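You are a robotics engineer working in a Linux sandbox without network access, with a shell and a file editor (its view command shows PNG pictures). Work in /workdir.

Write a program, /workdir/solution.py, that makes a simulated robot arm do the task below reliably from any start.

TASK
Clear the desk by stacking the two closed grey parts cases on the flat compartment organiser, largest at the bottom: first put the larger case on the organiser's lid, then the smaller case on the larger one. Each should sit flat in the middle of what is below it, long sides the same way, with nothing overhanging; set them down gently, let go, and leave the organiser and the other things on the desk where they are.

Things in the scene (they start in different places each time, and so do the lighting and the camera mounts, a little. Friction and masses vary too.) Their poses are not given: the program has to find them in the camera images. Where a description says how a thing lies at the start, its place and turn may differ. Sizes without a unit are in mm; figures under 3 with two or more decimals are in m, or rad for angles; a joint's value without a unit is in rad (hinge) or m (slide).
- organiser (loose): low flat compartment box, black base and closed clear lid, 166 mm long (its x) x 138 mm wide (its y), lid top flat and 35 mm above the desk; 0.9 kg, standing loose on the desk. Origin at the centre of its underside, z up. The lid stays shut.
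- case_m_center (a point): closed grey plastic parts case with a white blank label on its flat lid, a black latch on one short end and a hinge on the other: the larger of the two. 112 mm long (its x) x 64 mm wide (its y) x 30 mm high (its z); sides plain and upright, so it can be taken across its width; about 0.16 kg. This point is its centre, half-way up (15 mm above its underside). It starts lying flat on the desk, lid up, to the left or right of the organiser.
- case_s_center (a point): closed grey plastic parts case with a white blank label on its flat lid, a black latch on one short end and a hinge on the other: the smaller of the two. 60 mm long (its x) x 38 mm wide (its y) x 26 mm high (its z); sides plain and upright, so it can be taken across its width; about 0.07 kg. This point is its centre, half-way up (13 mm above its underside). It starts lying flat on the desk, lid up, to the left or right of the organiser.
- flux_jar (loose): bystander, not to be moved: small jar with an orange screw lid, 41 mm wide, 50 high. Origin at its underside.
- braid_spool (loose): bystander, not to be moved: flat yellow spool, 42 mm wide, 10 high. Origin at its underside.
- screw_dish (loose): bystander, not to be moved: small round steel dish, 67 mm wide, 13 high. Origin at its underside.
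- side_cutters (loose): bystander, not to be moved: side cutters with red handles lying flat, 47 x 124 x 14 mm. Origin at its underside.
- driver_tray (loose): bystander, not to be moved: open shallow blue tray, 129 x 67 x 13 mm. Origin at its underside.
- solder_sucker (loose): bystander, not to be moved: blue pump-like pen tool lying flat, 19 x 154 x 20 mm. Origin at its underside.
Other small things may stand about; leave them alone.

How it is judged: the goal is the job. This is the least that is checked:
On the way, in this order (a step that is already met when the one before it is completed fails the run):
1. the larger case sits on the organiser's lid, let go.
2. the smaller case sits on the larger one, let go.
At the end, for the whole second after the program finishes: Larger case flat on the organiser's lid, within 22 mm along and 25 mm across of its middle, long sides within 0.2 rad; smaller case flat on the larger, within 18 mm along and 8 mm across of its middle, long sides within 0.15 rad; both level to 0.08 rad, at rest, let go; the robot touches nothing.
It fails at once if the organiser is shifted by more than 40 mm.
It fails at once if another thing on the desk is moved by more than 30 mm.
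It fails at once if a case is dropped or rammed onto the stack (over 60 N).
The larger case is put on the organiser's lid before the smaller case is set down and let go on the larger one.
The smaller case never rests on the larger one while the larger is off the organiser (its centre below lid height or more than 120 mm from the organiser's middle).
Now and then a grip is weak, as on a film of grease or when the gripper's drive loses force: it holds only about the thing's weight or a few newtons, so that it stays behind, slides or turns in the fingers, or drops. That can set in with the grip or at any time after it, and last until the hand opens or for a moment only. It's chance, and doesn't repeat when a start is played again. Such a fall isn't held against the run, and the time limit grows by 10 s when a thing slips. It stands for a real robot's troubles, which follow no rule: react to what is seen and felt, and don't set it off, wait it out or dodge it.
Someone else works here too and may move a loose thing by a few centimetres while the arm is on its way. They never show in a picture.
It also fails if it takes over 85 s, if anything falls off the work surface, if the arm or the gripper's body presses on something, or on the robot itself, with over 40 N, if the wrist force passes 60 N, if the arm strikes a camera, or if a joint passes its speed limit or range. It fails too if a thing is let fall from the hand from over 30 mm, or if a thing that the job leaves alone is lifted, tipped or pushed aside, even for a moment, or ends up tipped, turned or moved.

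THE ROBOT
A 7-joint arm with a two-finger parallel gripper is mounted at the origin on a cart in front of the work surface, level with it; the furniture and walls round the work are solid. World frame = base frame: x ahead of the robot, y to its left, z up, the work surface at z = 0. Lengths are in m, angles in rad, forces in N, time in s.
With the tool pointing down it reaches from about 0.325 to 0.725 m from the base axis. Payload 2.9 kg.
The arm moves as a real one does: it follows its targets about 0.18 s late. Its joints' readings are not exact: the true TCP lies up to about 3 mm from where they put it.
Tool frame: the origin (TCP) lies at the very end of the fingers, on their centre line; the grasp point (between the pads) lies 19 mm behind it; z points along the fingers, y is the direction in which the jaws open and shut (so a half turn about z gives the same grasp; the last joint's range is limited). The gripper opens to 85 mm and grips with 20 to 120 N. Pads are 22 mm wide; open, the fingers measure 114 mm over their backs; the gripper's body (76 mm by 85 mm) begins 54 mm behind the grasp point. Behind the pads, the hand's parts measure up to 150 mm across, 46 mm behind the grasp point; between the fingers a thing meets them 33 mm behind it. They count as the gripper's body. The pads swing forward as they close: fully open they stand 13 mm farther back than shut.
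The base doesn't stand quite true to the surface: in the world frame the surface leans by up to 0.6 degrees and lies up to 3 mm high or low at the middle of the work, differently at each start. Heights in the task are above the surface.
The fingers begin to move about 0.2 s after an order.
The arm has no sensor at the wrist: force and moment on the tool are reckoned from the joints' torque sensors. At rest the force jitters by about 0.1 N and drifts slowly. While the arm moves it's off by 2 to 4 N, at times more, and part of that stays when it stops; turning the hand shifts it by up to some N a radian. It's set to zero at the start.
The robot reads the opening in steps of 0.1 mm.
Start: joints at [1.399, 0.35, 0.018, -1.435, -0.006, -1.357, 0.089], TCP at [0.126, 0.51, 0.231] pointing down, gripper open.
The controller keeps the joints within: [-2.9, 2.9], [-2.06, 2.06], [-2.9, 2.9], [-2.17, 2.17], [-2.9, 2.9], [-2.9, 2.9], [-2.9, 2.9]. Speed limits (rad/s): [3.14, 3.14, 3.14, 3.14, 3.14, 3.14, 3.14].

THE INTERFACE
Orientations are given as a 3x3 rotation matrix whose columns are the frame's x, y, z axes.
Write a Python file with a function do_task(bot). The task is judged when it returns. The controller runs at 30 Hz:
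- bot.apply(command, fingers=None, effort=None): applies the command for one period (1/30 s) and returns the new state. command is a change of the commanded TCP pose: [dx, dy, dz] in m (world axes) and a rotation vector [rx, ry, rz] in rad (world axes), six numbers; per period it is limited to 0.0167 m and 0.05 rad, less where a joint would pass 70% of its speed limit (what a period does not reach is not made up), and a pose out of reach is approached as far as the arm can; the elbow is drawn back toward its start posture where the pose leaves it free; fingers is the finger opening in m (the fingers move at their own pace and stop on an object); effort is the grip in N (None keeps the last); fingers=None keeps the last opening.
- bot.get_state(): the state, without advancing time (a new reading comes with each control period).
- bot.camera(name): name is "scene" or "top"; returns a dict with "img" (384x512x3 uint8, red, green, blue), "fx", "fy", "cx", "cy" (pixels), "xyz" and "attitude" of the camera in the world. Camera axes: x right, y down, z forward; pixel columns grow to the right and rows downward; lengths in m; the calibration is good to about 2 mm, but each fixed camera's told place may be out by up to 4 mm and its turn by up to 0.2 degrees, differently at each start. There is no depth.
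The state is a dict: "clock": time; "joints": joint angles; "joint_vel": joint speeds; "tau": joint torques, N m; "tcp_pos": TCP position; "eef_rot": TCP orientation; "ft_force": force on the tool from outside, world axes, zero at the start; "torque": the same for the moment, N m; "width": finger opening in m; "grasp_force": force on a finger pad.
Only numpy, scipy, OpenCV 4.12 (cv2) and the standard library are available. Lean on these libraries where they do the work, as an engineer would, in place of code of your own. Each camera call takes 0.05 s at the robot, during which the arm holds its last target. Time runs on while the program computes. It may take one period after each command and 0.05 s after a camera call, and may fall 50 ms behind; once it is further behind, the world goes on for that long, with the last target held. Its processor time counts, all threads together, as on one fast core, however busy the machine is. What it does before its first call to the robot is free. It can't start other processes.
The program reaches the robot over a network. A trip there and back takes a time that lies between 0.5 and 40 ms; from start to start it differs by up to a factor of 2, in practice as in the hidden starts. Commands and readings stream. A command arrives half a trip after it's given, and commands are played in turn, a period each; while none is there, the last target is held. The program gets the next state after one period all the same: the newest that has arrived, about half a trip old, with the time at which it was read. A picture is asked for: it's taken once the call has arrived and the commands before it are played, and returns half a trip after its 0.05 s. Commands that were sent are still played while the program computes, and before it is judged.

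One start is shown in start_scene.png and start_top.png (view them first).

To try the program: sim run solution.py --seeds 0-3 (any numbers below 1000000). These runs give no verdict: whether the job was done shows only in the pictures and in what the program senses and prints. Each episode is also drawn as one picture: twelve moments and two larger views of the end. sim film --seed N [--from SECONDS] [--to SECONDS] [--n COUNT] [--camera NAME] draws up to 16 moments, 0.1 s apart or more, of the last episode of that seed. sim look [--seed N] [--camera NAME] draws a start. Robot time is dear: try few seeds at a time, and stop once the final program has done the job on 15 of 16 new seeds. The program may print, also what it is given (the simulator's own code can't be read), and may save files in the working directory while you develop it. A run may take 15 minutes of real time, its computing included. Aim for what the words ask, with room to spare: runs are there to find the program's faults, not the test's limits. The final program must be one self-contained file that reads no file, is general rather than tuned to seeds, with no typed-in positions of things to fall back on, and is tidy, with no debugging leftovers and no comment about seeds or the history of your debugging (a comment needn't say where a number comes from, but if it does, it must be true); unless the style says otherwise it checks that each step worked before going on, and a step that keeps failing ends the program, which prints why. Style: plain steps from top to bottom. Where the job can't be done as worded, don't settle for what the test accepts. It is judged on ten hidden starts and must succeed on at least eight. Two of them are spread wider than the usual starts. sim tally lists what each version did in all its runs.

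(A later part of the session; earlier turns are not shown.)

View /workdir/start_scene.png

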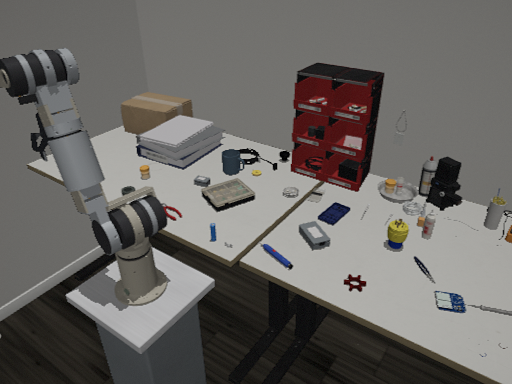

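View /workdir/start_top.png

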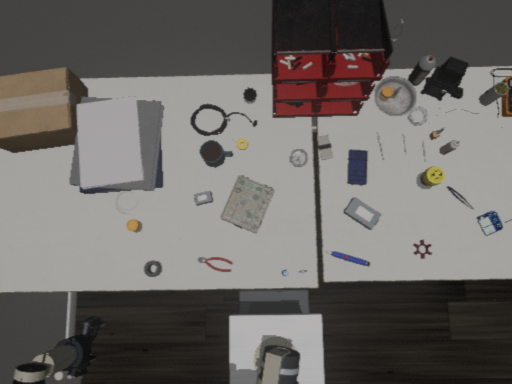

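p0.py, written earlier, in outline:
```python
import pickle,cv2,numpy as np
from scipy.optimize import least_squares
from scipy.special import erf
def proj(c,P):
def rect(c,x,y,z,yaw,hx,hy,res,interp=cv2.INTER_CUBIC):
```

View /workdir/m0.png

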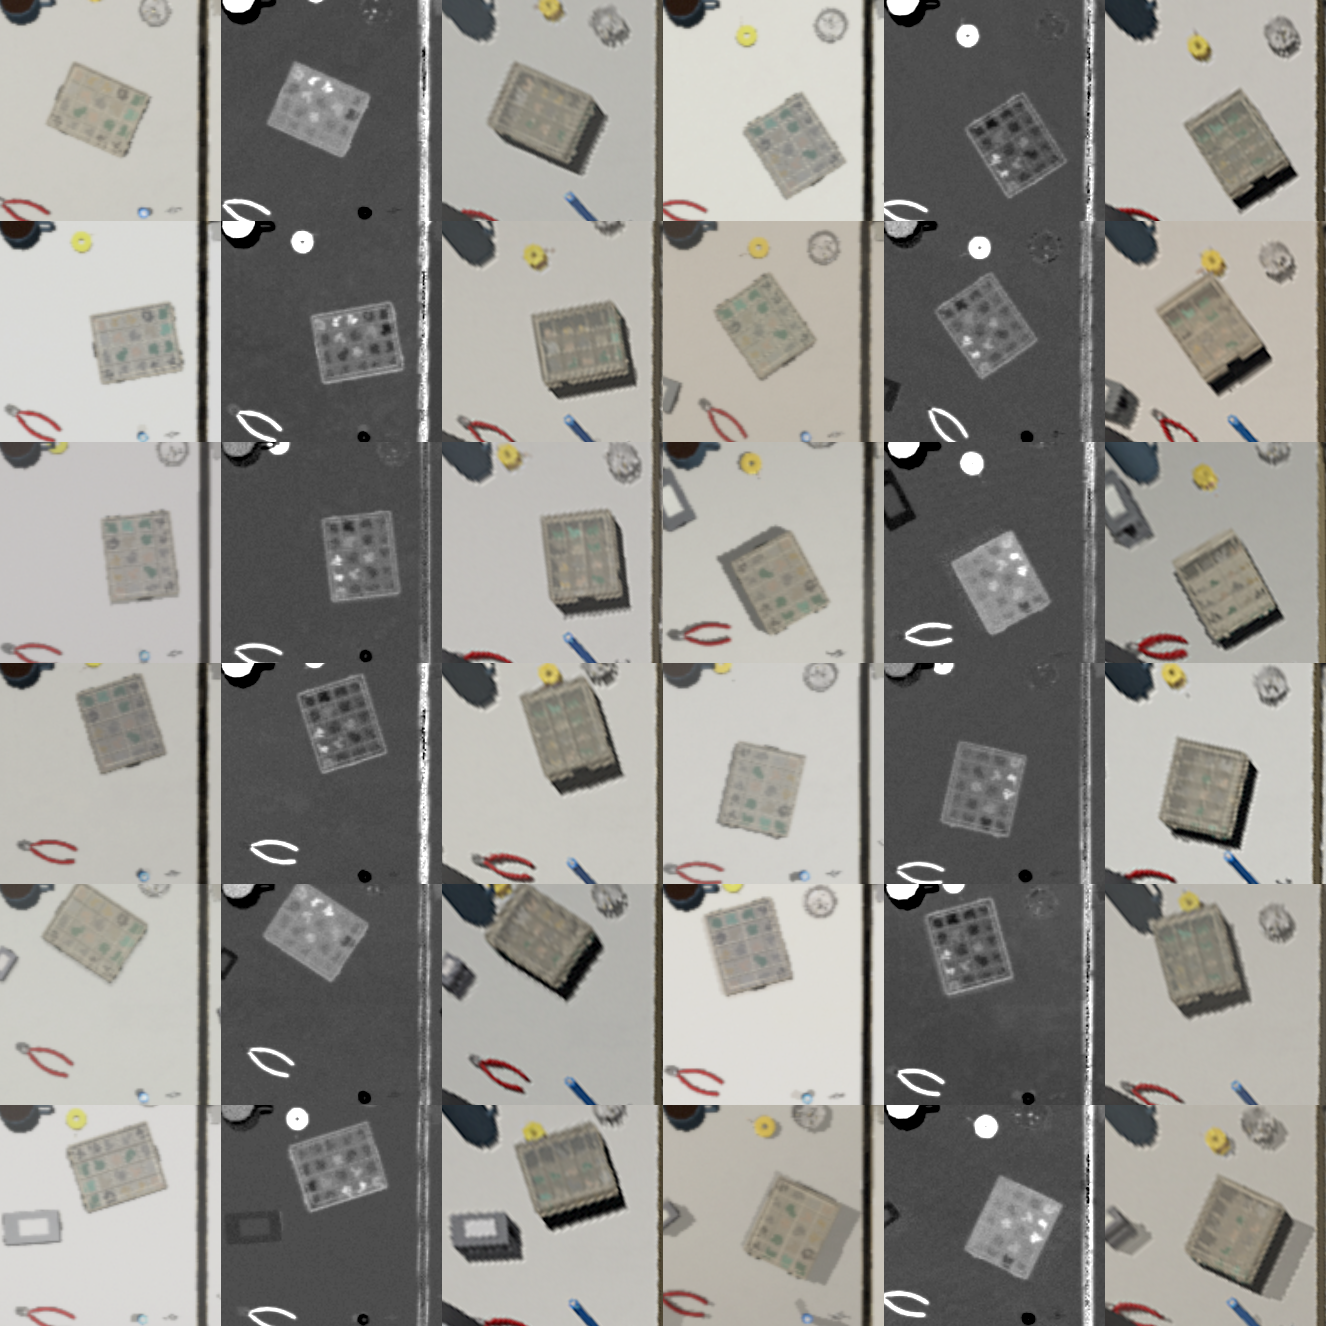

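```bash
cd /workdir; cat > p2.py <<'E'
from p0 import *
import time
CORN=np.array([[1,1],[-1,1],[-1,-1],[1,-1]])/2
def corners(p,L,W,z,off=0):
    c,s=np.cos(p[2]),np.sin(p[2]); q=(CORN*[L,W]+[off,0])@np.array([[c,s],[-s,c]])+p[:2]
    return np.c_[q,np.full(4,z)]
def dist(poly,px):
    e=np.roll(poly,-1,0)-poly; n=np.c_[-e[:,1],e[:,0]]/(np.linalg.norm(e,axis=1)[:,None]+1e-9)
    n*=np.sign(np.sum(n*(poly.mean(0)-poly)))
    return px@n.T-(poly*n).sum(1)
def cover(poly,px): return np.clip(.5+dist(poly,px)/1.6,0,1).prod(1)
def fit(c,p0,L,W,H,lab,free=False):
    box=np.vstack([proj(c,corners(p0,L+.02,W+.02,z)) for z in (0,H)])
    m=np.zeros(c['img'].shape[:2],np.uint8); cv2.fillConvexPoly(m,cv2.convexHull(np.round(box).astype(np.int32)),1)
    r,k=np.nonzero(m); px=np.c_[k,r].astype(float); I=c['img'][r,k].astype(float)
    ang=np.arctan2(*(px-px.mean(0)).T); sect=np.clip(1-np.abs((ang[:,None]-np.arange(8)*np.pi/4+np.pi)%(2*np.pi)-np.pi)/(np.pi/4),0,1)
    def res(p):
        l=p[3:] if free else lab
        top=corners(p,L,W,H); bot=corners(p,L,W,0); T=proj(c,top); B=proj(c,bot)
        lid=cover(T,px); la=cover(proj(c,corners(p,l[0],l[1],H,l[2])),px)
        sil=cover(cv2.convexHull(np.vstack([T,B]).astype(np.float32))[:,0].astype(float),px) 
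        sil=np.maximum(sil,lid)
        A=np.c_[la,lid-la,(sil-lid)[:,None]*sect,(1-sil)[:,None]*sect]
        co=np.linalg.solve(A.T@A+1e-3*np.eye(A.shape[1]),A.T@I)
        return (A@co-I).ravel()
    x0=np.r_[p0,lab] if free else np.array(p0)
    o=least_squares(res,x0,x_scale=[.001,.001,.03]+[.001]*3*free,diff_step=None,loss='soft_l1',f_scale=5,max_nfev=15,jac=lambda p:np.stack([(res(p+d)-res(p-d))/(2*d.sum()) for d in np.diag([3e-4,3e-4,.005]+[3e-4]*3*free)],1))
    return o.x,o.cost/len(px)
if __name__=='__main__':
  for (L,W,H) in ((.112,.064,.03),(.06,.038,.026)):
    labs=[]
    for s in range(24):
        d=pickle.load(open('data/s%d.pkl'%s,'rb')); m=find(d['top'],L,W,H); out=[]
        for cam in ('top','top2','scene'):
            R=[]
            for a in (m[3],m[3]+np.pi):
                p0=np.array([m[1]-.05*L*np.cos(a),m[2]-.05*L*np.sin(a),a])
                R.append(fit(d[cam],p0,L,W,H,np.array([.55*L,.55*W,.05*L])))
            i=int(R[1][1]<R[0][1]); out.append((R[i][0],i,R[i][1]/R[1-i][1]))
        f,_=fit(d['top'],out[0][0],L,W,H,np.array([.55*L,.55*W,.05*L]),True); labs.append(f[3:])
        print(s,[(o[1],round(float(o[2]),2)) for o in out],np.round((out[1][0]-out[0][0])*1000,1),np.round((out[2][0]-out[0][0])*1000,1),np.round(f[3:]*1000,1))
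    print(np.median(labs,0)/[L,W,L])
E
python3 p2.py
```

```text
0 [(1, 0.35), (1, 0.35), (1, 0.74)] [ 0.  -0.   0.5] [-2.8 -1.6  5.3] [59.3 33.2  4.2]
1 [(0, 0.63), (0, 0.63), (0, 0.68)] [-0.   0.  -0.2] [  4.8  -3.5 -12.2] [59.2 32.5  3.9]
2 [(0, 0.7), (0, 0.7), (0, 0.83)] [0.  0.  0.4] [ -7.8   1.9 -23.7] [59.3 32.8  5.7]
3 [(1, 0.49), (1, 0.49), (1, 0.64)] [ 0.  -0.  -0.1] [-3.1  2.8  1.6] [57.8 31.9  5. ]
4 [(0, 0.58), (0, 0.58), (0, 0.45)] [ 0.  -0.  -0.2] [ 6.4  3.4 17.3] [58.  32.2  5.6]
5 [(0, 0.59), (0, 0.59), (0, 0.73)] [ 0.  -0.  -0.4] [1.2 3.2 7.8] [58.6 33.   4. ]
6 [(0, 0.78), (0, 0.78), (1, 0.81)] [ 0.  -0.   0.3] [   5.5   10.4 3135.3] [59.  32.7  2.8]
7 [(1, 0.49), (1, 0.49), (1, 0.63)] [-0.  -0.  -0.4] [ -8.   -3.1 -11.1] [58.2 32.1  5.7]
8 [(0, 0.62), (0, 0.62), (0, 0.74)] [-0.   0.  -0.2] [  6.4   2.  -11.4] [58.8 32.6  4.4]
9 [(1, 0.51), (1, 0.51), (1, 0.77)] [-0. -0.  0.] [ -3.4   7.  -21.1] [58.9 31.8  4.5]
10 [(1, 0.68), (1, 0.68), (1, 0.63)] [ 0.   0.  -0.1] [  6.8   2.2 -15.2] [58.9 32.3  5.5]
11 [(1, 0.67), (1, 0.67), (1, 0.89)] [-0.   0.   0.7] [-8.2 -8.2  1.3] [58.6 33.2  4.3]
12 [(1, 0.92), (1, 0.91), (1, 0.82)] [-0.  -0.  -0.7] [ 6.4 -1.5  6.6] [58.5 32.6  5.3]
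13 [(0, 0.97), (0, 0.97), (0, 0.78)] [-0.   0.   0.1] [ 0.3  0.8 -3. ] [59.1 32.6  4.1]
14 [(1, 0.52), (1, 0.52), (1, 0.61)] [ 0.  0. -0.] [  4.2   2.7 -11.9] [59.7 32.9  4.7]
15 [(1, 0.56), (1, 0.56), (1, 0.68)] [ 0.   0.  -0.4] [  3.8  -4.6 -28.6] [58.9 32.2  5.5]
16 [(0, 0.53), (0, 0.53), (0, 0.73)] [ 0.  -0.  -0.2] [ 8.4  9.6 -0.1] [59.3 33.   3.7]
17 [(1, 0.6), (1, 0.6), (1, 0.82)] [-0.   0.  -0.3] [  4.8   4.2 -16. ] [59.1 32.7  4.4]
18 [(0, 0.52), (0, 0.52), (0, 1.0)] [-0.  -0.  -1.1] [ 6.  -3.  -7.5] [58.7 32.5  5.7]
19 [(0, 0.45), (0, 0.44), (0, 0.92)] [ 0.   0.  -0.5] [-11.6  -8.5 -19.8] [59.  32.8  3.6]
20 [(1, 0.94), (1, 0.94), (1, 0.8)] [ 0.  0. -0.] [  5.5   4.8 -19.1] [59.3 33.5  4.6]
21 [(1, 0.5), (1, 0.5), (1, 0.67)] [0.  0.  0.4] [ 8.5  9.7 -0.8] [59.6 32.6  5. ]
22 [(1, 0.55), (1, 0.55), (1, 0.97)] [-0.   0.   0.1] [-7.9 -5.9  9.5] [58.6 32.6  3.6]
23 [(1, 0.68), (1, 0.68), (1, 0.67)] [-0. -0. -0.] [6.3 6.8 1.1] [59.7 32.8  4.7]
[0.52644216 0.50956724 0.04075784]
0 [(0, 0.6), (0, 0.6), (0, 0.69)] [ 0.  -0.  -0.4] [ 4.4  6.4 48.6] [32.1 20.3  2.9]
1 [(0, 0.55), (0, 0.55), (0, 0.92)] [ 0.  -0.   2.2] [ 6.3 -0.9  2.3] [32.2 19.8  2.1]
2 [(1, 0.86), (1, 0.87), (1, 0.99)] [ 0.   0.  -0.3] [-3.5  4.7 51. ] [32.3 20.1  1.9]
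3 [(0, 0.58), (0, 0.59), (1, 0.98)] [-0.   0.   0.5] [-6.5000e+00  2.0000e-01  3.3999e+03] [30.6 18.7  2.9]
4 [(1, 0.71), (1, 0.7), (1, 0.93)] [-0.   0.   0.7] [ 0.   4.2 -5.6] [31.3 19.1  1.8]
5 [(1, 0.81), (1, 0.81), (1, 0.79)] [-0.   0.   0.9] [-1.1 -1.4 82.4] [31.7 19.9  2.4]
6 [(1, 0.6), (1, 0.6), (1, 0.89)] [-0.  -0.   0.2] [ 5.7  7.4 -7.4] [32.3 19.8  3.2]
7 [(0, 0.64), (0, 0.63), (0, 0.86)] [-0. -0.  0.] [   0.3    1.9 -104.2] [32.  19.6  2.6]
8 [(1, 0.68), (1, 0.68), (1, 0.63)] [-0. -0. -0.] [ 8.5  2.6 36.7] [32.  19.6  2.7]
9 [(1, 0.76), (1, 0.75), (1, 0.81)] [ 0.  -0.  -1.2] [-1.6  4.2 -3. ] [32.2 19.8  2.9]
10 [(0, 0.52), (0, 0.53), (0, 0.76)] [-0.  -0.   0.5] [11.2  9.8 47. ] [31.7 19.9  2.5]
11 [(1, 0.71), (1, 0.72), (0, 1.0)] [ 0.  -0.  -0.4] [   -6.2    -3.3 -3127.8] [32.  20.4  2.7]
12 [(0, 0.55), (0, 0.55), (0, 0.71)] [-0. -0. -0.] [-2.  -7.4 72.3] [31.6 19.8  2.2]
13 [(1, 0.88), (1, 0.88), (1, 0.76)] [ 0.   0.  -1.7] [  0.9   2.7 -11.6] [31.6 20.   2.6]
14 [(1, 0.83), (1, 0.83), (1, 0.66)] [-0.2 -0.1 -9.8] [  4.4   2.7 -21.4] [32.9 19.9  1.9]
15 [(1, 0.83), (1, 0.84), (1, 0.65)] [-0.  -0.   0.6] [ -2.7  -9.  -29.5] [32.2 18.9  2.4]
16 [(1, 0.69), (1, 0.69), (1, 0.79)] [ 0. -0.  2.] [  8.2   8.8 -29.1] [31.1 19.8  3.2]
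17 [(0, 0.68), (0, 0.67), (1, 0.75)] [ 0.   0.  -1.8] [4.0000e-01 1.1000e+00 3.1815e+03] [31.8 19.8  1.6]
18 [(0, 0.65), (0, 0.65), (0, 0.77)] [ 0.   0.  -0.2] [ -0.6  -8.4 -38.4] [31.6 19.4  2.2]
19 [(1, 0.65), (1, 0.64), (1, 0.37)] [-0. -0.  0.] [-12.4  -7.8  60.6] [31.7 19.8  2. ]
20 [(0, 0.54), (0, 0.54), (0, 0.71)] [ 0.   0.  -1.1] [  8.4   7.5 -23.5] [32.2 19.3  2.3]
21 [(0, 0.78), (0, 0.78), (0, 0.8)] [0.  0.  0.8] [ 10.6   6.9 -39.8] [33.  20.1  1.8]
22 [(0, 0.51), (0, 0.51), (0, 0.77)] [ 0.  -0.  -0.2] [-5.9  0.2 28.4] [32.1 20.3  2.4]
23 [(0, 0.88), (0, 0.88), (0, 0.81)] [-0.   0.  -0.8] [  1.3   5.2 -22. ] [31.7 19.7  2.7]
[0.5330389  0.52100181 0.04061071]
```

```bash
cd /workdir; cat > probe.py <<'E'
import numpy as np, pickle, sys
sys.path.insert(0,'/workdir')
from scipy.spatial.transform import Rotation as Rot
def do_task(bot):
    log=[];pics=[]
    s=bot.get_state(); C={'p':s['tcp_pos'].copy(),'R':s['eef_rot'].copy()}
    def Rd(y): return np.array([[np.cos(y),np.sin(y),0],[np.sin(y),-np.cos(y),0],[0,0,-1]])
    def step(p,R,tag,**k):
        s=bot.apply(np.r_[p-C['p'],Rot.from_matrix(R@C['R'].T).as_rotvec()],**k); C['p']=p.copy();C['R']=R
        log.append((tag,p.copy(),R,s)); return s
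    def wait(n,tag='wait',**k):
        for _ in range(n): s=step(C['p'],C['R'],tag,**k)
        return s
    def move(p,y,T,tag):
        p=np.array(p);p0=C['p'].copy();R0=C['R'];rv=Rot.from_matrix(Rd(y)@R0.T).as_rotvec();n=int(T*30)
        a=np.array([np.hypot(*p0[:2]),np.arctan2(p0[1],p0[0]),p0[2]]);b=np.array([np.hypot(*p[:2]),np.arctan2(p[1],p[0]),p[2]])
        for i in range(1,n+1):
            u=(1-np.cos(np.pi*i/n))/2;q=a+(b-a)*u
            step(np.array([q[0]*np.cos(q[1]),q[0]*np.sin(q[1]),q[2]]),Rot.from_rotvec(rv*u).as_matrix()@R0,tag)
        s=wait(18,tag+'_w'); print(tag,round(s['clock'],2),np.round((s['tcp_pos']-p)*1000,1),np.round(Rot.from_matrix(s['eef_rot']@C['R'].T).as_rotvec(),4),np.round(s['ft_force'],2),np.round(s['joints'],2))
    def snap(tag): pics.append((tag,bot.camera('top'),bot.camera('scene'),bot.get_state()))
    snap('start')
    M=np.array([.521,.319]);my=2.793-np.pi
    move([*M,.15],my,2.5,'hi');snap('hi')
    move([*M,.06],my,1,'lo');snap('lo')
    move([*M,.008],my,1.5,'down')
    s=wait(40,'close',fingers=0.0,effort=40);print(s['width'],s['grasp_force']);snap('grip')
    move([*M,.07],my,1,'lift');snap('lift')
    O=np.array([.43,.125]);oy=-.75
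    move([*O,.07],oy,2,'carry');snap('carry')
    move([*O,.052],oy,.6,'pre')
    f0=bot.get_state()['ft_force']
    for i in range(90):
        s=step(C['p']-[0,0,.012/30],C['R'],'touch')
        if s['ft_force'][2]-f0[2]>5: break
    s=wait(20,'touch_w');print(s['tcp_pos'],C['p'],s['ft_force']-f0)
    wait(30,'open',fingers=.085)
    move([*O,.10],oy,1,'up');snap('up')
    move([.42,-.1,.15],oy,1.5,'side');snap('side')
    move([.554,-.294,.06],2.094-np.pi,2,'s_lo');snap('s_lo')
    pickle.dump((log,pics),open('probe.pkl','wb'))
E
python3 -c "
from p0 import *
d=pickle.load(open('data/s5.pkl','rb'));c=d['top']
print(proj(c,np.array([[.43,.125,.035],[.521,.319,.03]])))
print(110+(1225-1024)/1.6,80+(612-368)/1.6)
"
```

```text
[[232.20839932 229.89500085]
 [177.70441124 205.38688747]]
235.625 232.5
```

```bash
cd /workdir; sed -i 's/\[.43,.125\]/[.421,.113]/' probe.py; sim run probe.py --seeds 5; cat > v.py <<'E'
import pickle,cv2,numpy as np
log,pics=pickle.load(open('probe.pkl','rb'))
t=[cv2.resize(np.hstack([p[1]['img'][120:320,110:410],p[2]['img'][80:280,80:380]]),None,fx=1.3,fy=1.3,interpolation=cv2.INTER_CUBIC) for p in pics[1:9]]
cv2.imwrite('m0.png',np.vstack([np.hstack(t[i:i+2]) for i in range(0,8,2)])[...,::-1])
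for i,(tag,p,R,s) in enumerate(log):
    if tag in('close','touch','touch_w','open','lift','lift_w') and i%2==0 or i%8==0: print(tag,round(s['clock'],2),np.round((s['tcp_pos']-p)*1e3,1),round(s['tcp_pos'][2]*1e3,1),np.round(s['ft_force'],1),np.round(s['torque'],2),round(s['width']*1e3,1),round(s['grasp_force'],1))
E
python3 v.py
```

View /workdir/m0.png

```text
seed 5: ran (25.04 s)
  peaks (forces smoothed over 0.04 s; joint_speed as a share of its limit): {'wrist_N': 24.45, 'joint_speed': 0.17}
  printed:
    hi 3.21 [1.2 1.9 1.9] [-0.0078 -0.0009  0.006 ] [ 3.26 -3.09 -0.11] [ 0.72  0.65 -0.16 -1.21  0.09 -1.29  0.91]
    lo 4.92 [ 1.6 -1.3  1.4] [-0.009   0.0006  0.0017] [ 3.86 -2.25  2.4 ] [ 0.66  0.71 -0.06 -1.35  0.04 -1.09  0.94]
    down 7.14 [ 1.7 -1.2  2.4] [-0.0079 -0.0007  0.0017] [ 4.08 -2.02  1.15] [ 0.62  0.75  0.   -1.4  -0.01 -0.99  0.97]
    0.062992 47.86620855331421
    lift 10.19 [ 1.9 -1.   3.1] [-0.0073 -0.0016  0.0017] [ 4.04 -1.84 -2.4 ] [ 0.6   0.67  0.04 -1.36 -0.03 -1.11  0.99]
    carry 12.91 [ 1.6 -0.8  3. ] [-0.0051  0.002  -0.0017] [ 2.99 -2.49 -1.28] [ 0.48  0.36 -0.14 -1.89  0.06 -0.9   1.06]
    pre 14.22 [ 1.8 -0.8  3. ] [-0.0066  0.0017  0.0014] [ 3.73 -3.29 -0.33] [ 0.46  0.38 -0.12 -1.92  0.05 -0.85  1.06]
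    [0.42303162 0.11194353 0.04317522] [0.421  0.113  0.0376] [-6.06404645  1.76553676 24.55726514]
    up 18.69 [ 1.8 -1.   3.1] [-0.0078  0.0012  0.002 ] [ 2.64 -3.19 -1.11] [ 0.45  0.3  -0.1  -1.87  0.03 -0.97  1.08]
    side 20.91 [3.5 1.8 3.7] [-0.0046 -0.0013  0.0057] [ 2.69 -4.66  0.79] [ 0.03  0.25 -0.18 -1.8   0.04 -1.1   0.58]
    s_lo 23.62 [4.2 1.7 2.6] [-0.0066  0.0034  0.0072] [ 2.03 -3.78 -0.13] [-0.39  0.74 -0.04 -1.29  0.02 -1.12  0.62]
seed 5 drawn, picture: /workdir/pics/film_25_5.png
1 run
hi 0.14 [-0.2  0.   0.1] 228.2 [ 0.1 -0.  -0.1] [-0.02 -0.02  0.  ] 85.4 0.0
hi 0.41 [-13.7   1.    3.7] 229.1 [ 0.4  0.1 -0.4] [ 0.04 -0.17  0.01] 85.4 0.0
hi 0.68 [-24.3   1.9   8.5] 227.1 [-1.1 -1.6  0.4] [-0.55  0.35  0.28] 85.4 0.0
hi 0.94 [-34.8   6.4  10.1] 218.7 [-0.5 -1.1 -0.4] [-0.4   0.01  0.28] 85.4 0.0
hi 1.21 [-41.9  13.5  11.4] 207.9 [ 0.9 -0.5 -0.1] [-0.18 -0.34  0.1 ] 85.4 0.0
hi 1.48 [-43.2  20.9  11.9] 195.3 [ 1.3 -0.6  1.1] [-0.1  -0.15  0.03] 85.4 0.0
hi 1.74 [-38.5  25.6  11.4] 182.3 [0.7 0.2 0.6] [ 0.11 -0.07 -0.09] 85.4 0.0
hi 2.01 [-29.3  25.    9.9] 170.5 [ 2.1 -0.3  0.3] [-0.03 -0.56 -0.29] 85.4 0.0
hi 2.27 [-16.5  16.4   7.7] 161.1 [ 2.5 -0.7  0.9] [-0.01 -0.64 -0.38] 85.4 0.0
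hi 2.54 [-3.8  3.7  5.5] 155.6 [ 2.2 -1.6  1.1] [-0.19 -0.47 -0.25] 85.4 0.0
hi_w 2.81 [ 1.3 -0.   2.9] 152.9 [ 1.8 -2.4  0.7] [-0.55 -0.5  -0.23] 85.4 0.0
hi_w 3.08 [2.3 1.3 1.2] 151.2 [ 2.5 -2.5  0. ] [-0.77 -0.76 -0.34] 85.4 0.0
lo 3.46 [1.2 0.8 6.7] 152.8 [ 2.7 -2.5 -0.9] [-0.93 -0.87 -0.39] 85.4 0.0
lo 3.73 [ 2.3 -0.6 25. ] 143.9 [ 3.  -2.6  0.7] [-0.7  -0.85 -0.42] 85.4 0.0
lo 3.99 [ 2.3 -0.8 28.8] 111.3 [ 2.6 -2.5  2.1] [-0.38 -0.68 -0.37] 85.4 0.0
lo 4.26 [ 1.9 -1.1 16.2] 77.2 [ 3.2 -1.9  1.1] [-0.37 -0.9  -0.51] 85.4 0.0
lo_w 4.53 [ 2.  -1.   4.4] 64.4 [ 3.6 -2.   2.7] [-0.08 -0.97 -0.6 ] 85.4 0.0
lo_w 4.79 [ 1.8 -1.2  2.2] 62.2 [ 4.4 -2.5  2.5] [-0.26 -1.15 -0.7 ] 85.4 0.0
down 5.17 [ 1.4 -1.5  1.3] 60.3 [ 4.  -1.7  2.8] [-0.02 -1.08 -0.69] 85.4 0.0
down 5.44 [ 1.8 -1.1  7.8] 59.2 [ 4.1 -2.   1.9] [-0.25 -1.18 -0.71] 85.4 0.0
down 5.71 [ 3.1 -0.3 15.9] 54.4 [ 4.9 -3.8  2.2] [-0.88 -1.38 -0.73] 85.4 0.0
down 5.97 [ 2.2 -0.8 13.8] 38.0 [ 4.4 -1.8  1.9] [-0.14 -1.21 -0.76] 85.4 0.0
down 6.24 [ 2.  -1.  10.5] 23.5 [ 3.8 -2.   1.2] [-0.33 -1.1  -0.63] 85.4 0.0
down 6.51 [ 1.9 -1.   6. ] 14.1 [ 4.2 -1.   1.4] [ 0.05 -1.21 -0.77] 85.4 0.0
down_w 6.78 [ 2.  -1.   3.4] 11.4 [ 4.2 -2.   1.7] [-0.28 -1.2  -0.72] 85.4 0.0
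down_w 7.04 [ 1.8 -1.1  2.6] 10.6 [ 4.  -1.8  1.2] [-0.34 -1.17 -0.67] 85.4 0.0
close 7.17 [ 1.7 -1.2  2.3] 10.3 [ 4.1 -2.2  1.3] [-0.41 -1.16 -0.67] 85.4 0.0
close 7.24 [ 1.7 -1.2  2.2] 10.2 [ 3.9 -2.   1.1] [-0.42 -1.14 -0.65] 85.4 0.0
close 7.31 [ 1.6 -1.3  2.1] 10.1 [ 3.8 -2.3  1. ] [-0.48 -1.09 -0.6 ] 85.4 0.0
close 7.38 [ 1.6 -1.3  1.9] 9.9 [ 3.9 -2.3  1. ] [-0.48 -1.12 -0.62] 83.1 0.0
close 7.44 [ 1.5 -1.3  1.8] 9.8 [ 3.7 -2.2  1.1] [-0.47 -1.09 -0.6 ] 74.3 0.0
close 7.51 [ 1.3 -1.7  1.7] 9.7 [ 5.  -3.3  1.6] [-0.71 -1.17 -0.63] 65.1 0.7
close 7.58 [ 1.7 -1.4  2.2] 10.2 [ 3.9 -0.8  8.8] [-0.78 -0.91 -0.56] 63.0 47.6
close 7.64 [ 1.7 -1.4  2.2] 10.2 [ 3.7 -1.5  5.1] [-0.69 -1.06 -0.53] 63.0 47.4
close 7.71 [ 1.7 -1.4  2.2] 10.2 [ 3.1 -1.7  7.1] [-0.78 -0.92 -0.5 ] 63.0 47.6
close 7.78 [ 1.7 -1.4  2.1] 10.1 [ 3.  -1.7  8.4] [-0.72 -0.89 -0.51] 63.0 47.8
close 7.84 [ 1.7 -1.4  2.2] 10.2 [ 3.  -1.8  8.2] [-0.71 -0.9  -0.5 ] 63.0 47.7
close 7.91 [ 1.7 -1.4  2.1] 10.1 [ 2.7 -1.9  8.9] [-0.69 -0.86 -0.47] 63.0 47.8
close 7.97 [ 1.7 -1.4  2.1] 10.1 [ 2.8 -1.9  9.3] [-0.66 -0.87 -0.48] 63.0 47.9
close 8.04 [ 1.7 -1.4  2.1] 10.1 [ 2.3 -2.1 10.1] [-0.64 -0.83 -0.48] 63.0 47.9
close 8.11 [ 1.7 -1.4  2.1] 10.1 [ 2.1 -2.3  9. ] [-0.66 -0.75 -0.48] 63.0 47.8
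close 8.18 [ 1.7 -1.4  2.1] 10.1 [ 2.4 -2.   9.3] [-0.61 -0.82 -0.49] 63.0 47.8
close 8.24 [ 1.7 -1.4  2.1] 10.1 [ 2.4 -1.9  9.2] [-0.65 -0.81 -0.49] 63.0 47.9
close 8.31 [ 1.7 -1.4  2.1] 10.1 [ 2.5 -2.   9.2] [-0.65 -0.82 -0.49] 63.0 47.9
close 8.38 [ 1.7 -1.4  2.1] 10.1 [ 2.5 -2.   9. ] [-0.64 -0.83 -0.5 ] 63.0 47.9
close 8.44 [ 1.7 -1.4  2.1] 10.1 [ 2.5 -1.9  9.1] [-0.63 -0.83 -0.49] 63.0 47.9
lift 8.62 [ 1.7 -1.4  2. ] 10.2 [ 2.5 -1.8  9.1] [-0.64 -0.83 -0.49] 63.0 47.9
lift 8.69 [ 1.7 -1.4  0.6] 10.1 [ 2.6 -1.9  8.8] [-0.64 -0.86 -0.48] 63.0 47.8
lift 8.76 [ 1.7 -1.4 -2. ] 10.2 [ 3.2 -1.8  6.4] [-0.64 -0.93 -0.47] 63.0 47.5
lift 8.82 [ 1.7 -1.4 -5.7] 10.2 [ 3.4 -2.2  1.5] [-0.71 -0.98 -0.47] 63.0 47.0
lift 8.89 [  1.4  -1.4 -10. ] 10.8 [ 3.5 -2.5 -2.5] [-0.8  -1.04 -0.5 ] 63.0 46.7
lift 8.96 [  0.6  -1.7 -12.7] 13.7 [ 3.2 -2.2 -2.9] [-0.98 -1.08 -0.49] 63.0 46.7
lift 9.03 [ -0.5  -2.3 -14.9] 17.7 [ 3.  -1.8 -3. ] [-0.86 -0.99 -0.46] 63.0 46.7
lift 9.09 [ -1.4  -3.1 -16.3] 22.7 [ 3.5 -1.4 -3. ] [-0.59 -1.25 -0.69] 63.0 46.7
lift 9.16 [ -0.7  -2.9 -16.2] 29.2 [ 3.6 -1.1 -1.9] [-0.42 -1.15 -0.65] 63.0 46.7
lift 9.22 [  0.2  -2.2 -15.3] 36.3 [ 3.9 -1.4 -2.2] [-0.63 -1.23 -0.65] 63.0 46.7
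lift 9.29 [  0.8  -1.8 -14. ] 43.3 [ 3.6 -1.9 -1.3] [-0.55 -1.1  -0.59] 63.0 46.7
lift 9.36 [  1.2  -1.5 -12.2] 49.8 [ 3.7 -2.1 -0.9] [-0.59 -1.08 -0.58] 63.0 46.7
lift 9.43 [  1.5  -1.3 -10.1] 55.8 [ 3.4 -2.4 -1.8] [-0.87 -1.08 -0.52] 63.0 46.7
lift 9.49 [ 1.7 -1.2 -7.4] 61.1 [ 3.1 -2.7 -1.7] [-0.93 -0.96 -0.44] 63.0 46.7
lift 9.56 [ 1.8 -1.1 -4.4] 65.4 [ 3.  -2.7 -2. ] [-1.   -0.96 -0.43] 63.0 46.7
lift_w 9.62 [ 1.9 -1.1 -1.3] 68.7 [ 3.5 -2.1 -1.5] [-0.73 -1.09 -0.56] 63.0 46.7
lift_w 9.69 [ 1.9 -1.1  0.8] 70.8 [ 3.7 -2.  -1.9] [-0.75 -1.18 -0.62] 63.0 46.7
lift_w 9.76 [ 1.8 -1.1  1.9] 71.9 [ 3.8 -1.9 -1.9] [-0.7  -1.21 -0.65] 63.0 46.7
lift_w 9.82 [ 1.8 -1.1  2.4] 72.4 [ 3.7 -1.5 -2. ] [-0.6  -1.22 -0.66] 63.0 46.7
lift_w 9.89 [ 1.8 -1.1  2.6] 72.6 [ 3.6 -1.6 -2. ] [-0.65 -1.16 -0.62] 63.0 46.7
lift_w 9.96 [ 1.8 -1.1  2.8] 72.8 [ 3.9 -1.7 -2.2] [-0.69 -1.23 -0.65] 63.0 46.7
lift_w 10.03 [ 1.8 -1.1  2.8] 72.8 [ 3.8 -1.8 -2.2] [-0.71 -1.27 -0.67] 63.0 46.7
lift_w 10.09 [ 1.8 -1.1  2.9] 72.9 [ 3.9 -1.7 -2.3] [-0.72 -1.27 -0.67] 63.0 46.7
lift_w 10.16 [ 1.9 -1.1  3. ] 73.0 [ 4.  -1.8 -2.5] [-0.75 -1.3  -0.68] 63.0 46.7
carry 10.47 [3.2 3.1 3.5] 73.5 [ 4.  -1.5 -2.5] [-0.68 -1.31 -0.71] 63.0 46.7
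carry 10.74 [ 7.3 16.5  4.4] 74.4 [ 4.3 -0.7 -0.7] [-0.17 -1.28 -0.78] 63.0 46.7
carry 11.01 [10.9 24.1  3.6] 73.6 [ 3.9 -0.9 -1.8] [-0.32 -1.18 -0.71] 63.0 46.7
carry 11.28 [15.3 27.9  3.9] 73.9 [ 4.3 -0.9 -1.4] [-0.28 -1.2  -0.77] 63.0 46.7
carry 11.54 [17.8 26.1  4.2] 74.2 [ 4.5 -1.  -1.3] [-0.24 -1.4  -0.91] 63.0 46.7
carry 11.81 [17.  19.9  4.4] 74.4 [ 2.4 -1.8 -2. ] [-0.56 -0.77 -0.52] 63.0 46.6
carry 12.07 [12.1 11.4  4. ] 74.0 [ 4.1 -1.8 -1.9] [-0.63 -1.27 -0.88] 63.0 46.6
carry_w 12.34 [4.7 2.2 3.4] 73.4 [ 3.  -2.3 -1.7] [-0.69 -0.93 -0.68] 63.0 46.6
carry_w 12.61 [ 2.2 -1.3  3.2] 73.2 [ 3.4 -2.  -1.4] [-0.63 -1.04 -0.73] 63.0 46.6
carry_w 12.88 [ 1.7 -0.9  3. ] 73.0 [ 3.  -2.5 -1. ] [-0.71 -0.95 -0.69] 63.0 46.7
pre 13.26 [ 2.1 -0.9  8.5] 72.6 [ 2.9 -3.1 -1.1] [-0.9  -0.92 -0.68] 63.0 46.7
pre 13.53 [ 2.6 -0.8 11.6] 64.8 [ 2.8 -3.3 -1.3] [-0.98 -0.87 -0.67] 63.0 46.7
pre_w 13.79 [ 2.1 -1.2  4.3] 56.3 [ 3.6 -3.2 -1.1] [-0.83 -1.13 -0.81] 63.0 46.7
pre_w 14.06 [ 1.9 -0.9  3.2] 55.2 [ 3.8 -3.5 -0.4] [-0.86 -1.18 -0.84] 63.0 46.7
touch 14.26 [ 1.8 -0.8  3.4] 55.0 [ 3.8 -3.4 -0.6] [-0.85 -1.22 -0.86] 63.0 46.7
touch 14.32 [ 1.8 -0.8  4.1] 54.9 [ 3.8 -3.4 -0.7] [-0.87 -1.18 -0.85] 63.0 46.7
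touch 14.39 [ 1.9 -0.9  4.8] 54.8 [ 3.6 -3.3 -0.8] [-0.84 -1.12 -0.81] 63.0 46.7
touch 14.46 [ 2.  -0.9  5.1] 54.3 [ 3.4 -3.2 -0.7] [-0.86 -1.05 -0.77] 63.0 46.7
touch 14.53 [ 1.9 -1.   5.2] 53.6 [ 3.3 -3.2 -0.5] [-0.78 -1.04 -0.75] 63.0 46.7
touch 14.59 [ 1.9 -1.   5.2] 52.8 [ 3.1 -2.7 -0.9] [-0.76 -0.97 -0.7 ] 63.0 46.7
touch 14.66 [ 1.9 -1.   5.2] 52.0 [ 3.2 -2.7 -0.7] [-0.7 -1.  -0.7] 63.0 46.7
touch 14.72 [ 1.9 -1.   5.2] 51.2 [ 2.9 -3.1 -0.5] [-0.8  -0.92 -0.67] 63.0 46.7
touch 14.79 [ 1.9 -1.   5.2] 50.4 [ 2.7 -3.4 -0.2] [-0.8  -0.9  -0.65] 63.0 46.7
touch 14.86 [ 1.9 -1.   5.2] 49.6 [ 2.8 -2.9  0.2] [-0.52 -0.92 -0.63] 63.0 46.7
touch 14.93 [ 1.9 -1.   5.2] 48.8 [ 2.7 -3.2  0.5] [-0.61 -0.88 -0.62] 63.0 46.7
touch 14.99 [ 1.9 -1.   5.2] 48.0 [ 2.2 -3.1  0.6] [-0.56 -0.73 -0.52] 63.0 46.7
touch 15.06 [ 1.9 -1.   5.2] 47.2 [ 2.1 -3.   0.6] [-0.48 -0.74 -0.51] 63.0 46.7
touch 15.12 [ 1.9 -1.   5.2] 46.4 [ 2.  -3.3  0.5] [-0.61 -0.65 -0.49] 63.0 46.7
touch 15.19 [ 1.9 -1.   5.2] 45.6 [ 1.7 -2.8  0.5] [-0.5  -0.62 -0.45] 63.0 46.7
touch 15.26 [ 1.9 -1.   5.2] 44.8 [ 1.7 -2.6  0.4] [-0.41 -0.62 -0.44] 63.0 46.7
touch 15.32 [ 1.9 -1.   5.2] 44.0 [ 2.  -2.7  0.1] [-0.51 -0.65 -0.48] 63.0 46.7
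touch 15.39 [ 2.  -1.1  5.4] 43.4 [ 2.3 -2.   4.4] [-0.49 -0.56 -0.48] 63.0 47.3
touch_w 15.46 [ 2.  -1.1  5.7] 43.3 [ 2.6 -1.9 10.1] [-0.57 -0.53 -0.5 ] 63.0 47.8
touch_w 15.53 [ 2.  -1.1  5.7] 43.3 [ 0.4 -1.5 16.4] [-0.69 -0.02 -0.5 ] 63.0 48.5
touch_w 15.59 [ 2.  -1.1  5.6] 43.2 [ 0.1 -1.7 18.7] [-0.75  0.1  -0.51] 63.0 48.7
touch_w 15.66 [ 2.  -1.1  5.6] 43.2 [-0.8 -1.7 19.8] [-0.82  0.29 -0.51] 63.0 48.9
touch_w 15.72 [ 2.  -1.1  5.6] 43.2 [-1.2 -1.8 20.6] [-0.85  0.37 -0.51] 63.0 48.9
touch_w 15.79 [ 2.  -1.1  5.6] 43.2 [-1.5 -1.7 21.1] [-0.85  0.42 -0.5 ] 63.0 49.0
touch_w 15.86 [ 2.  -1.   5.6] 43.2 [-1.7 -1.8 21.5] [-0.85  0.5  -0.5 ] 63.0 49.0
touch_w 15.93 [ 2.  -1.1  5.6] 43.2 [-2.1 -1.8 22.1] [-0.88  0.57 -0.49] 63.0 49.1
touch_w 15.99 [ 2.  -1.   5.6] 43.2 [-2.4 -1.9 22.5] [-0.9   0.64 -0.48] 63.0 49.1
touch_w 16.06 [ 2.  -1.   5.6] 43.2 [-2.7 -2.  23. ] [-0.92  0.7  -0.49] 63.0 49.2
open 16.12 [ 2.  -1.   5.6] 43.2 [-2.1 -1.5 24.5] [-0.88  0.61 -0.5 ] 63.0 49.3
open 16.19 [ 2.  -1.1  5.6] 43.2 [-2.5 -1.7 24.9] [-0.91  0.67 -0.5 ] 63.0 49.4
open 16.26 [ 2.  -1.   5.6] 43.2 [-2.6 -1.8 25.1] [-0.94  0.72 -0.51] 63.0 49.4
open 16.32 [ 2.1 -1.   4.7] 42.3 [ 2.7 -2.6  1.2] [-0.64 -0.86 -0.61] 65.3 0.0
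open 16.39 [ 1.6 -1.3  3.5] 41.1 [ 2.7 -3.3  0.8] [-0.89 -0.91 -0.69] 74.5 0.0
open 16.46 [ 1.6 -1.3  3.2] 40.8 [ 3.1 -3.2  0.6] [-0.88 -1.   -0.72] 83.2 0.0
open 16.52 [ 1.7 -1.3  3.2] 40.8 [ 3.3 -3.4  0.8] [-0.91 -1.01 -0.74] 84.9 0.0
open 16.59 [ 1.7 -1.3  3.1] 40.7 [ 3.3 -3.2  0.7] [-0.82 -1.04 -0.75] 84.9 0.0
open 16.66 [ 1.8 -1.3  3.1] 40.7 [ 3.1 -3.2  0.9] [-0.79 -1.   -0.73] 84.9 0.0
open 16.73 [ 1.8 -1.2  3. ] 40.6 [ 3.3 -3.2  0.8] [-0.81 -1.   -0.73] 84.9 0.0
open 16.79 [ 1.8 -1.2  3. ] 40.6 [ 3.3 -3.4  1.1] [-0.86 -0.97 -0.72] 84.9 0.0
open 16.86 [ 1.8 -1.1  3. ] 40.6 [ 3.  -3.5  1.2] [-0.82 -0.95 -0.7 ] 84.9 0.0
open 16.93 [ 1.8 -1.1  2.9] 40.5 [ 3.1 -3.4  1.2] [-0.83 -0.96 -0.7 ] 84.9 0.0
open 16.99 [ 1.8 -1.1  2.9] 40.5 [ 3.  -3.4  1. ] [-0.83 -0.96 -0.7 ] 84.9 0.0
open 17.06 [ 1.8 -1.   2.9] 40.5 [ 2.9 -3.5  1.1] [-0.89 -0.91 -0.67] 84.9 0.0
up 17.26 [ 1.7 -0.9 -1.4] 40.4 [ 3.  -3.3  1. ] [-0.84 -0.95 -0.69] 84.9 0.0
up 17.52 [ -1.5  -2.4 -14.4] 48.0 [ 3.1 -3.3 -2.2] [-1.35 -1.01 -0.76] 84.9 0.0
up 17.79 [  1.3  -1.  -13.8] 73.4 [ 3.3 -3.3 -1.9] [-1.45 -0.98 -0.76] 84.9 0.0
up 18.06 [ 1.9 -0.9 -4.5] 95.4 [ 3.5 -3.4 -1.9] [-1.51 -1.01 -0.8 ] 84.9 0.0
up_w 18.32 [ 1.8 -1.2  2.5] 102.5 [ 2.9 -3.3 -1.4] [-1.28 -0.87 -0.68] 84.9 0.0
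up_w 18.59 [ 1.8 -1.3  3.1] 103.1 [ 3.1 -3.  -1.3] [-1.18 -0.88 -0.68] 84.9 0.0
side 18.98 [0.6 4.9 1.8] 103.3 [ 2.4 -2.9 -0.8] [-1.06 -0.7  -0.57] 84.9 0.0
side 19.24 [-2.4 24.2 -2.6] 107.0 [ 2.2  0.1 -0. ] [-0.06 -0.65 -0.44] 84.9 0.0
side 19.51 [ 0.  35.4 -5.3] 117.1 [ 3.7 -2.2 -0.2] [-0.72 -1.17 -0.83] 84.9 0.0
side 19.77 [ 5.  36.6 -5.7] 130.3 [ 4.6 -0.9  0.9] [-0.07 -1.4  -0.91] 84.9 0.0
side 20.04 [ 7.2 25.5 -3.2] 143.0 [ 3.2 -1.9 -0.6] [-0.66 -0.94 -0.67] 84.9 0.0
side 20.31 [3.2 3.7 1.1] 151.1 [ 2.5 -2.6  0.2] [-0.57 -0.88 -0.64] 84.9 0.0
side_w 20.57 [ 1.5 -2.4  3.2] 153.2 [ 4.  -2.2 -0.3] [-0.66 -1.22 -0.85] 84.9 0.0
side_w 20.84 [3.1 0.8 3.6] 153.6 [ 2.9 -4.3  0.4] [-1.24 -0.86 -0.68] 84.9 0.0
s_lo 21.23 [-0.3  3.3  6.3] 154.1 [ 4.2 -3.4  0.9] [-0.89 -1.27 -0.91] 84.9 0.0
s_lo 21.49 [-11.8  10.4  10.3] 148.7 [ 3.2 -1.6  1.7] [-0.19 -1.1  -0.74] 84.9 0.0
s_lo 21.76 [-15.9  18.1  13.6] 136.9 [ 2.5 -1.1  0.1] [-0.39 -0.79 -0.56] 84.9 0.0
s_lo 22.02 [-17.6  24.2  15.5] 120.5 [ 2.8 -2.8  0.8] [-0.76 -0.91 -0.7 ] 84.9 0.0
s_lo 22.29 [-14.6  25.8  15.3] 102.0 [ 2.5 -0.9  0.4] [-0.21 -0.79 -0.53] 84.9 0.0
s_lo 22.56 [-9.6 22.8 12.6] 84.2 [ 2.1 -2.7  0.1] [-0.77 -0.58 -0.53] 84.9 0.0
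s_lo 22.82 [-4.2 14.2  8.3] 70.5 [ 2.7 -1.9  0.2] [-0.47 -0.79 -0.6 ] 84.9 0.0
s_lo_w 23.09 [-0.4  0.1  4.1] 64.1 [ 3.  -2.3 -0.6] [-0.74 -0.84 -0.7 ] 84.9 0.0
s_lo_w 23.36 [ 1.6 -1.5  3.1] 63.1 [ 2.2 -3.8  0.6] [-1.03 -0.72 -0.73] 84.9 0.0
s_lo_w 23.62 [4.2 1.7 2.6] 62.6 [ 2.  -3.8 -0.1] [-1.15 -0.61 -0.69] 84.9 0.0
```

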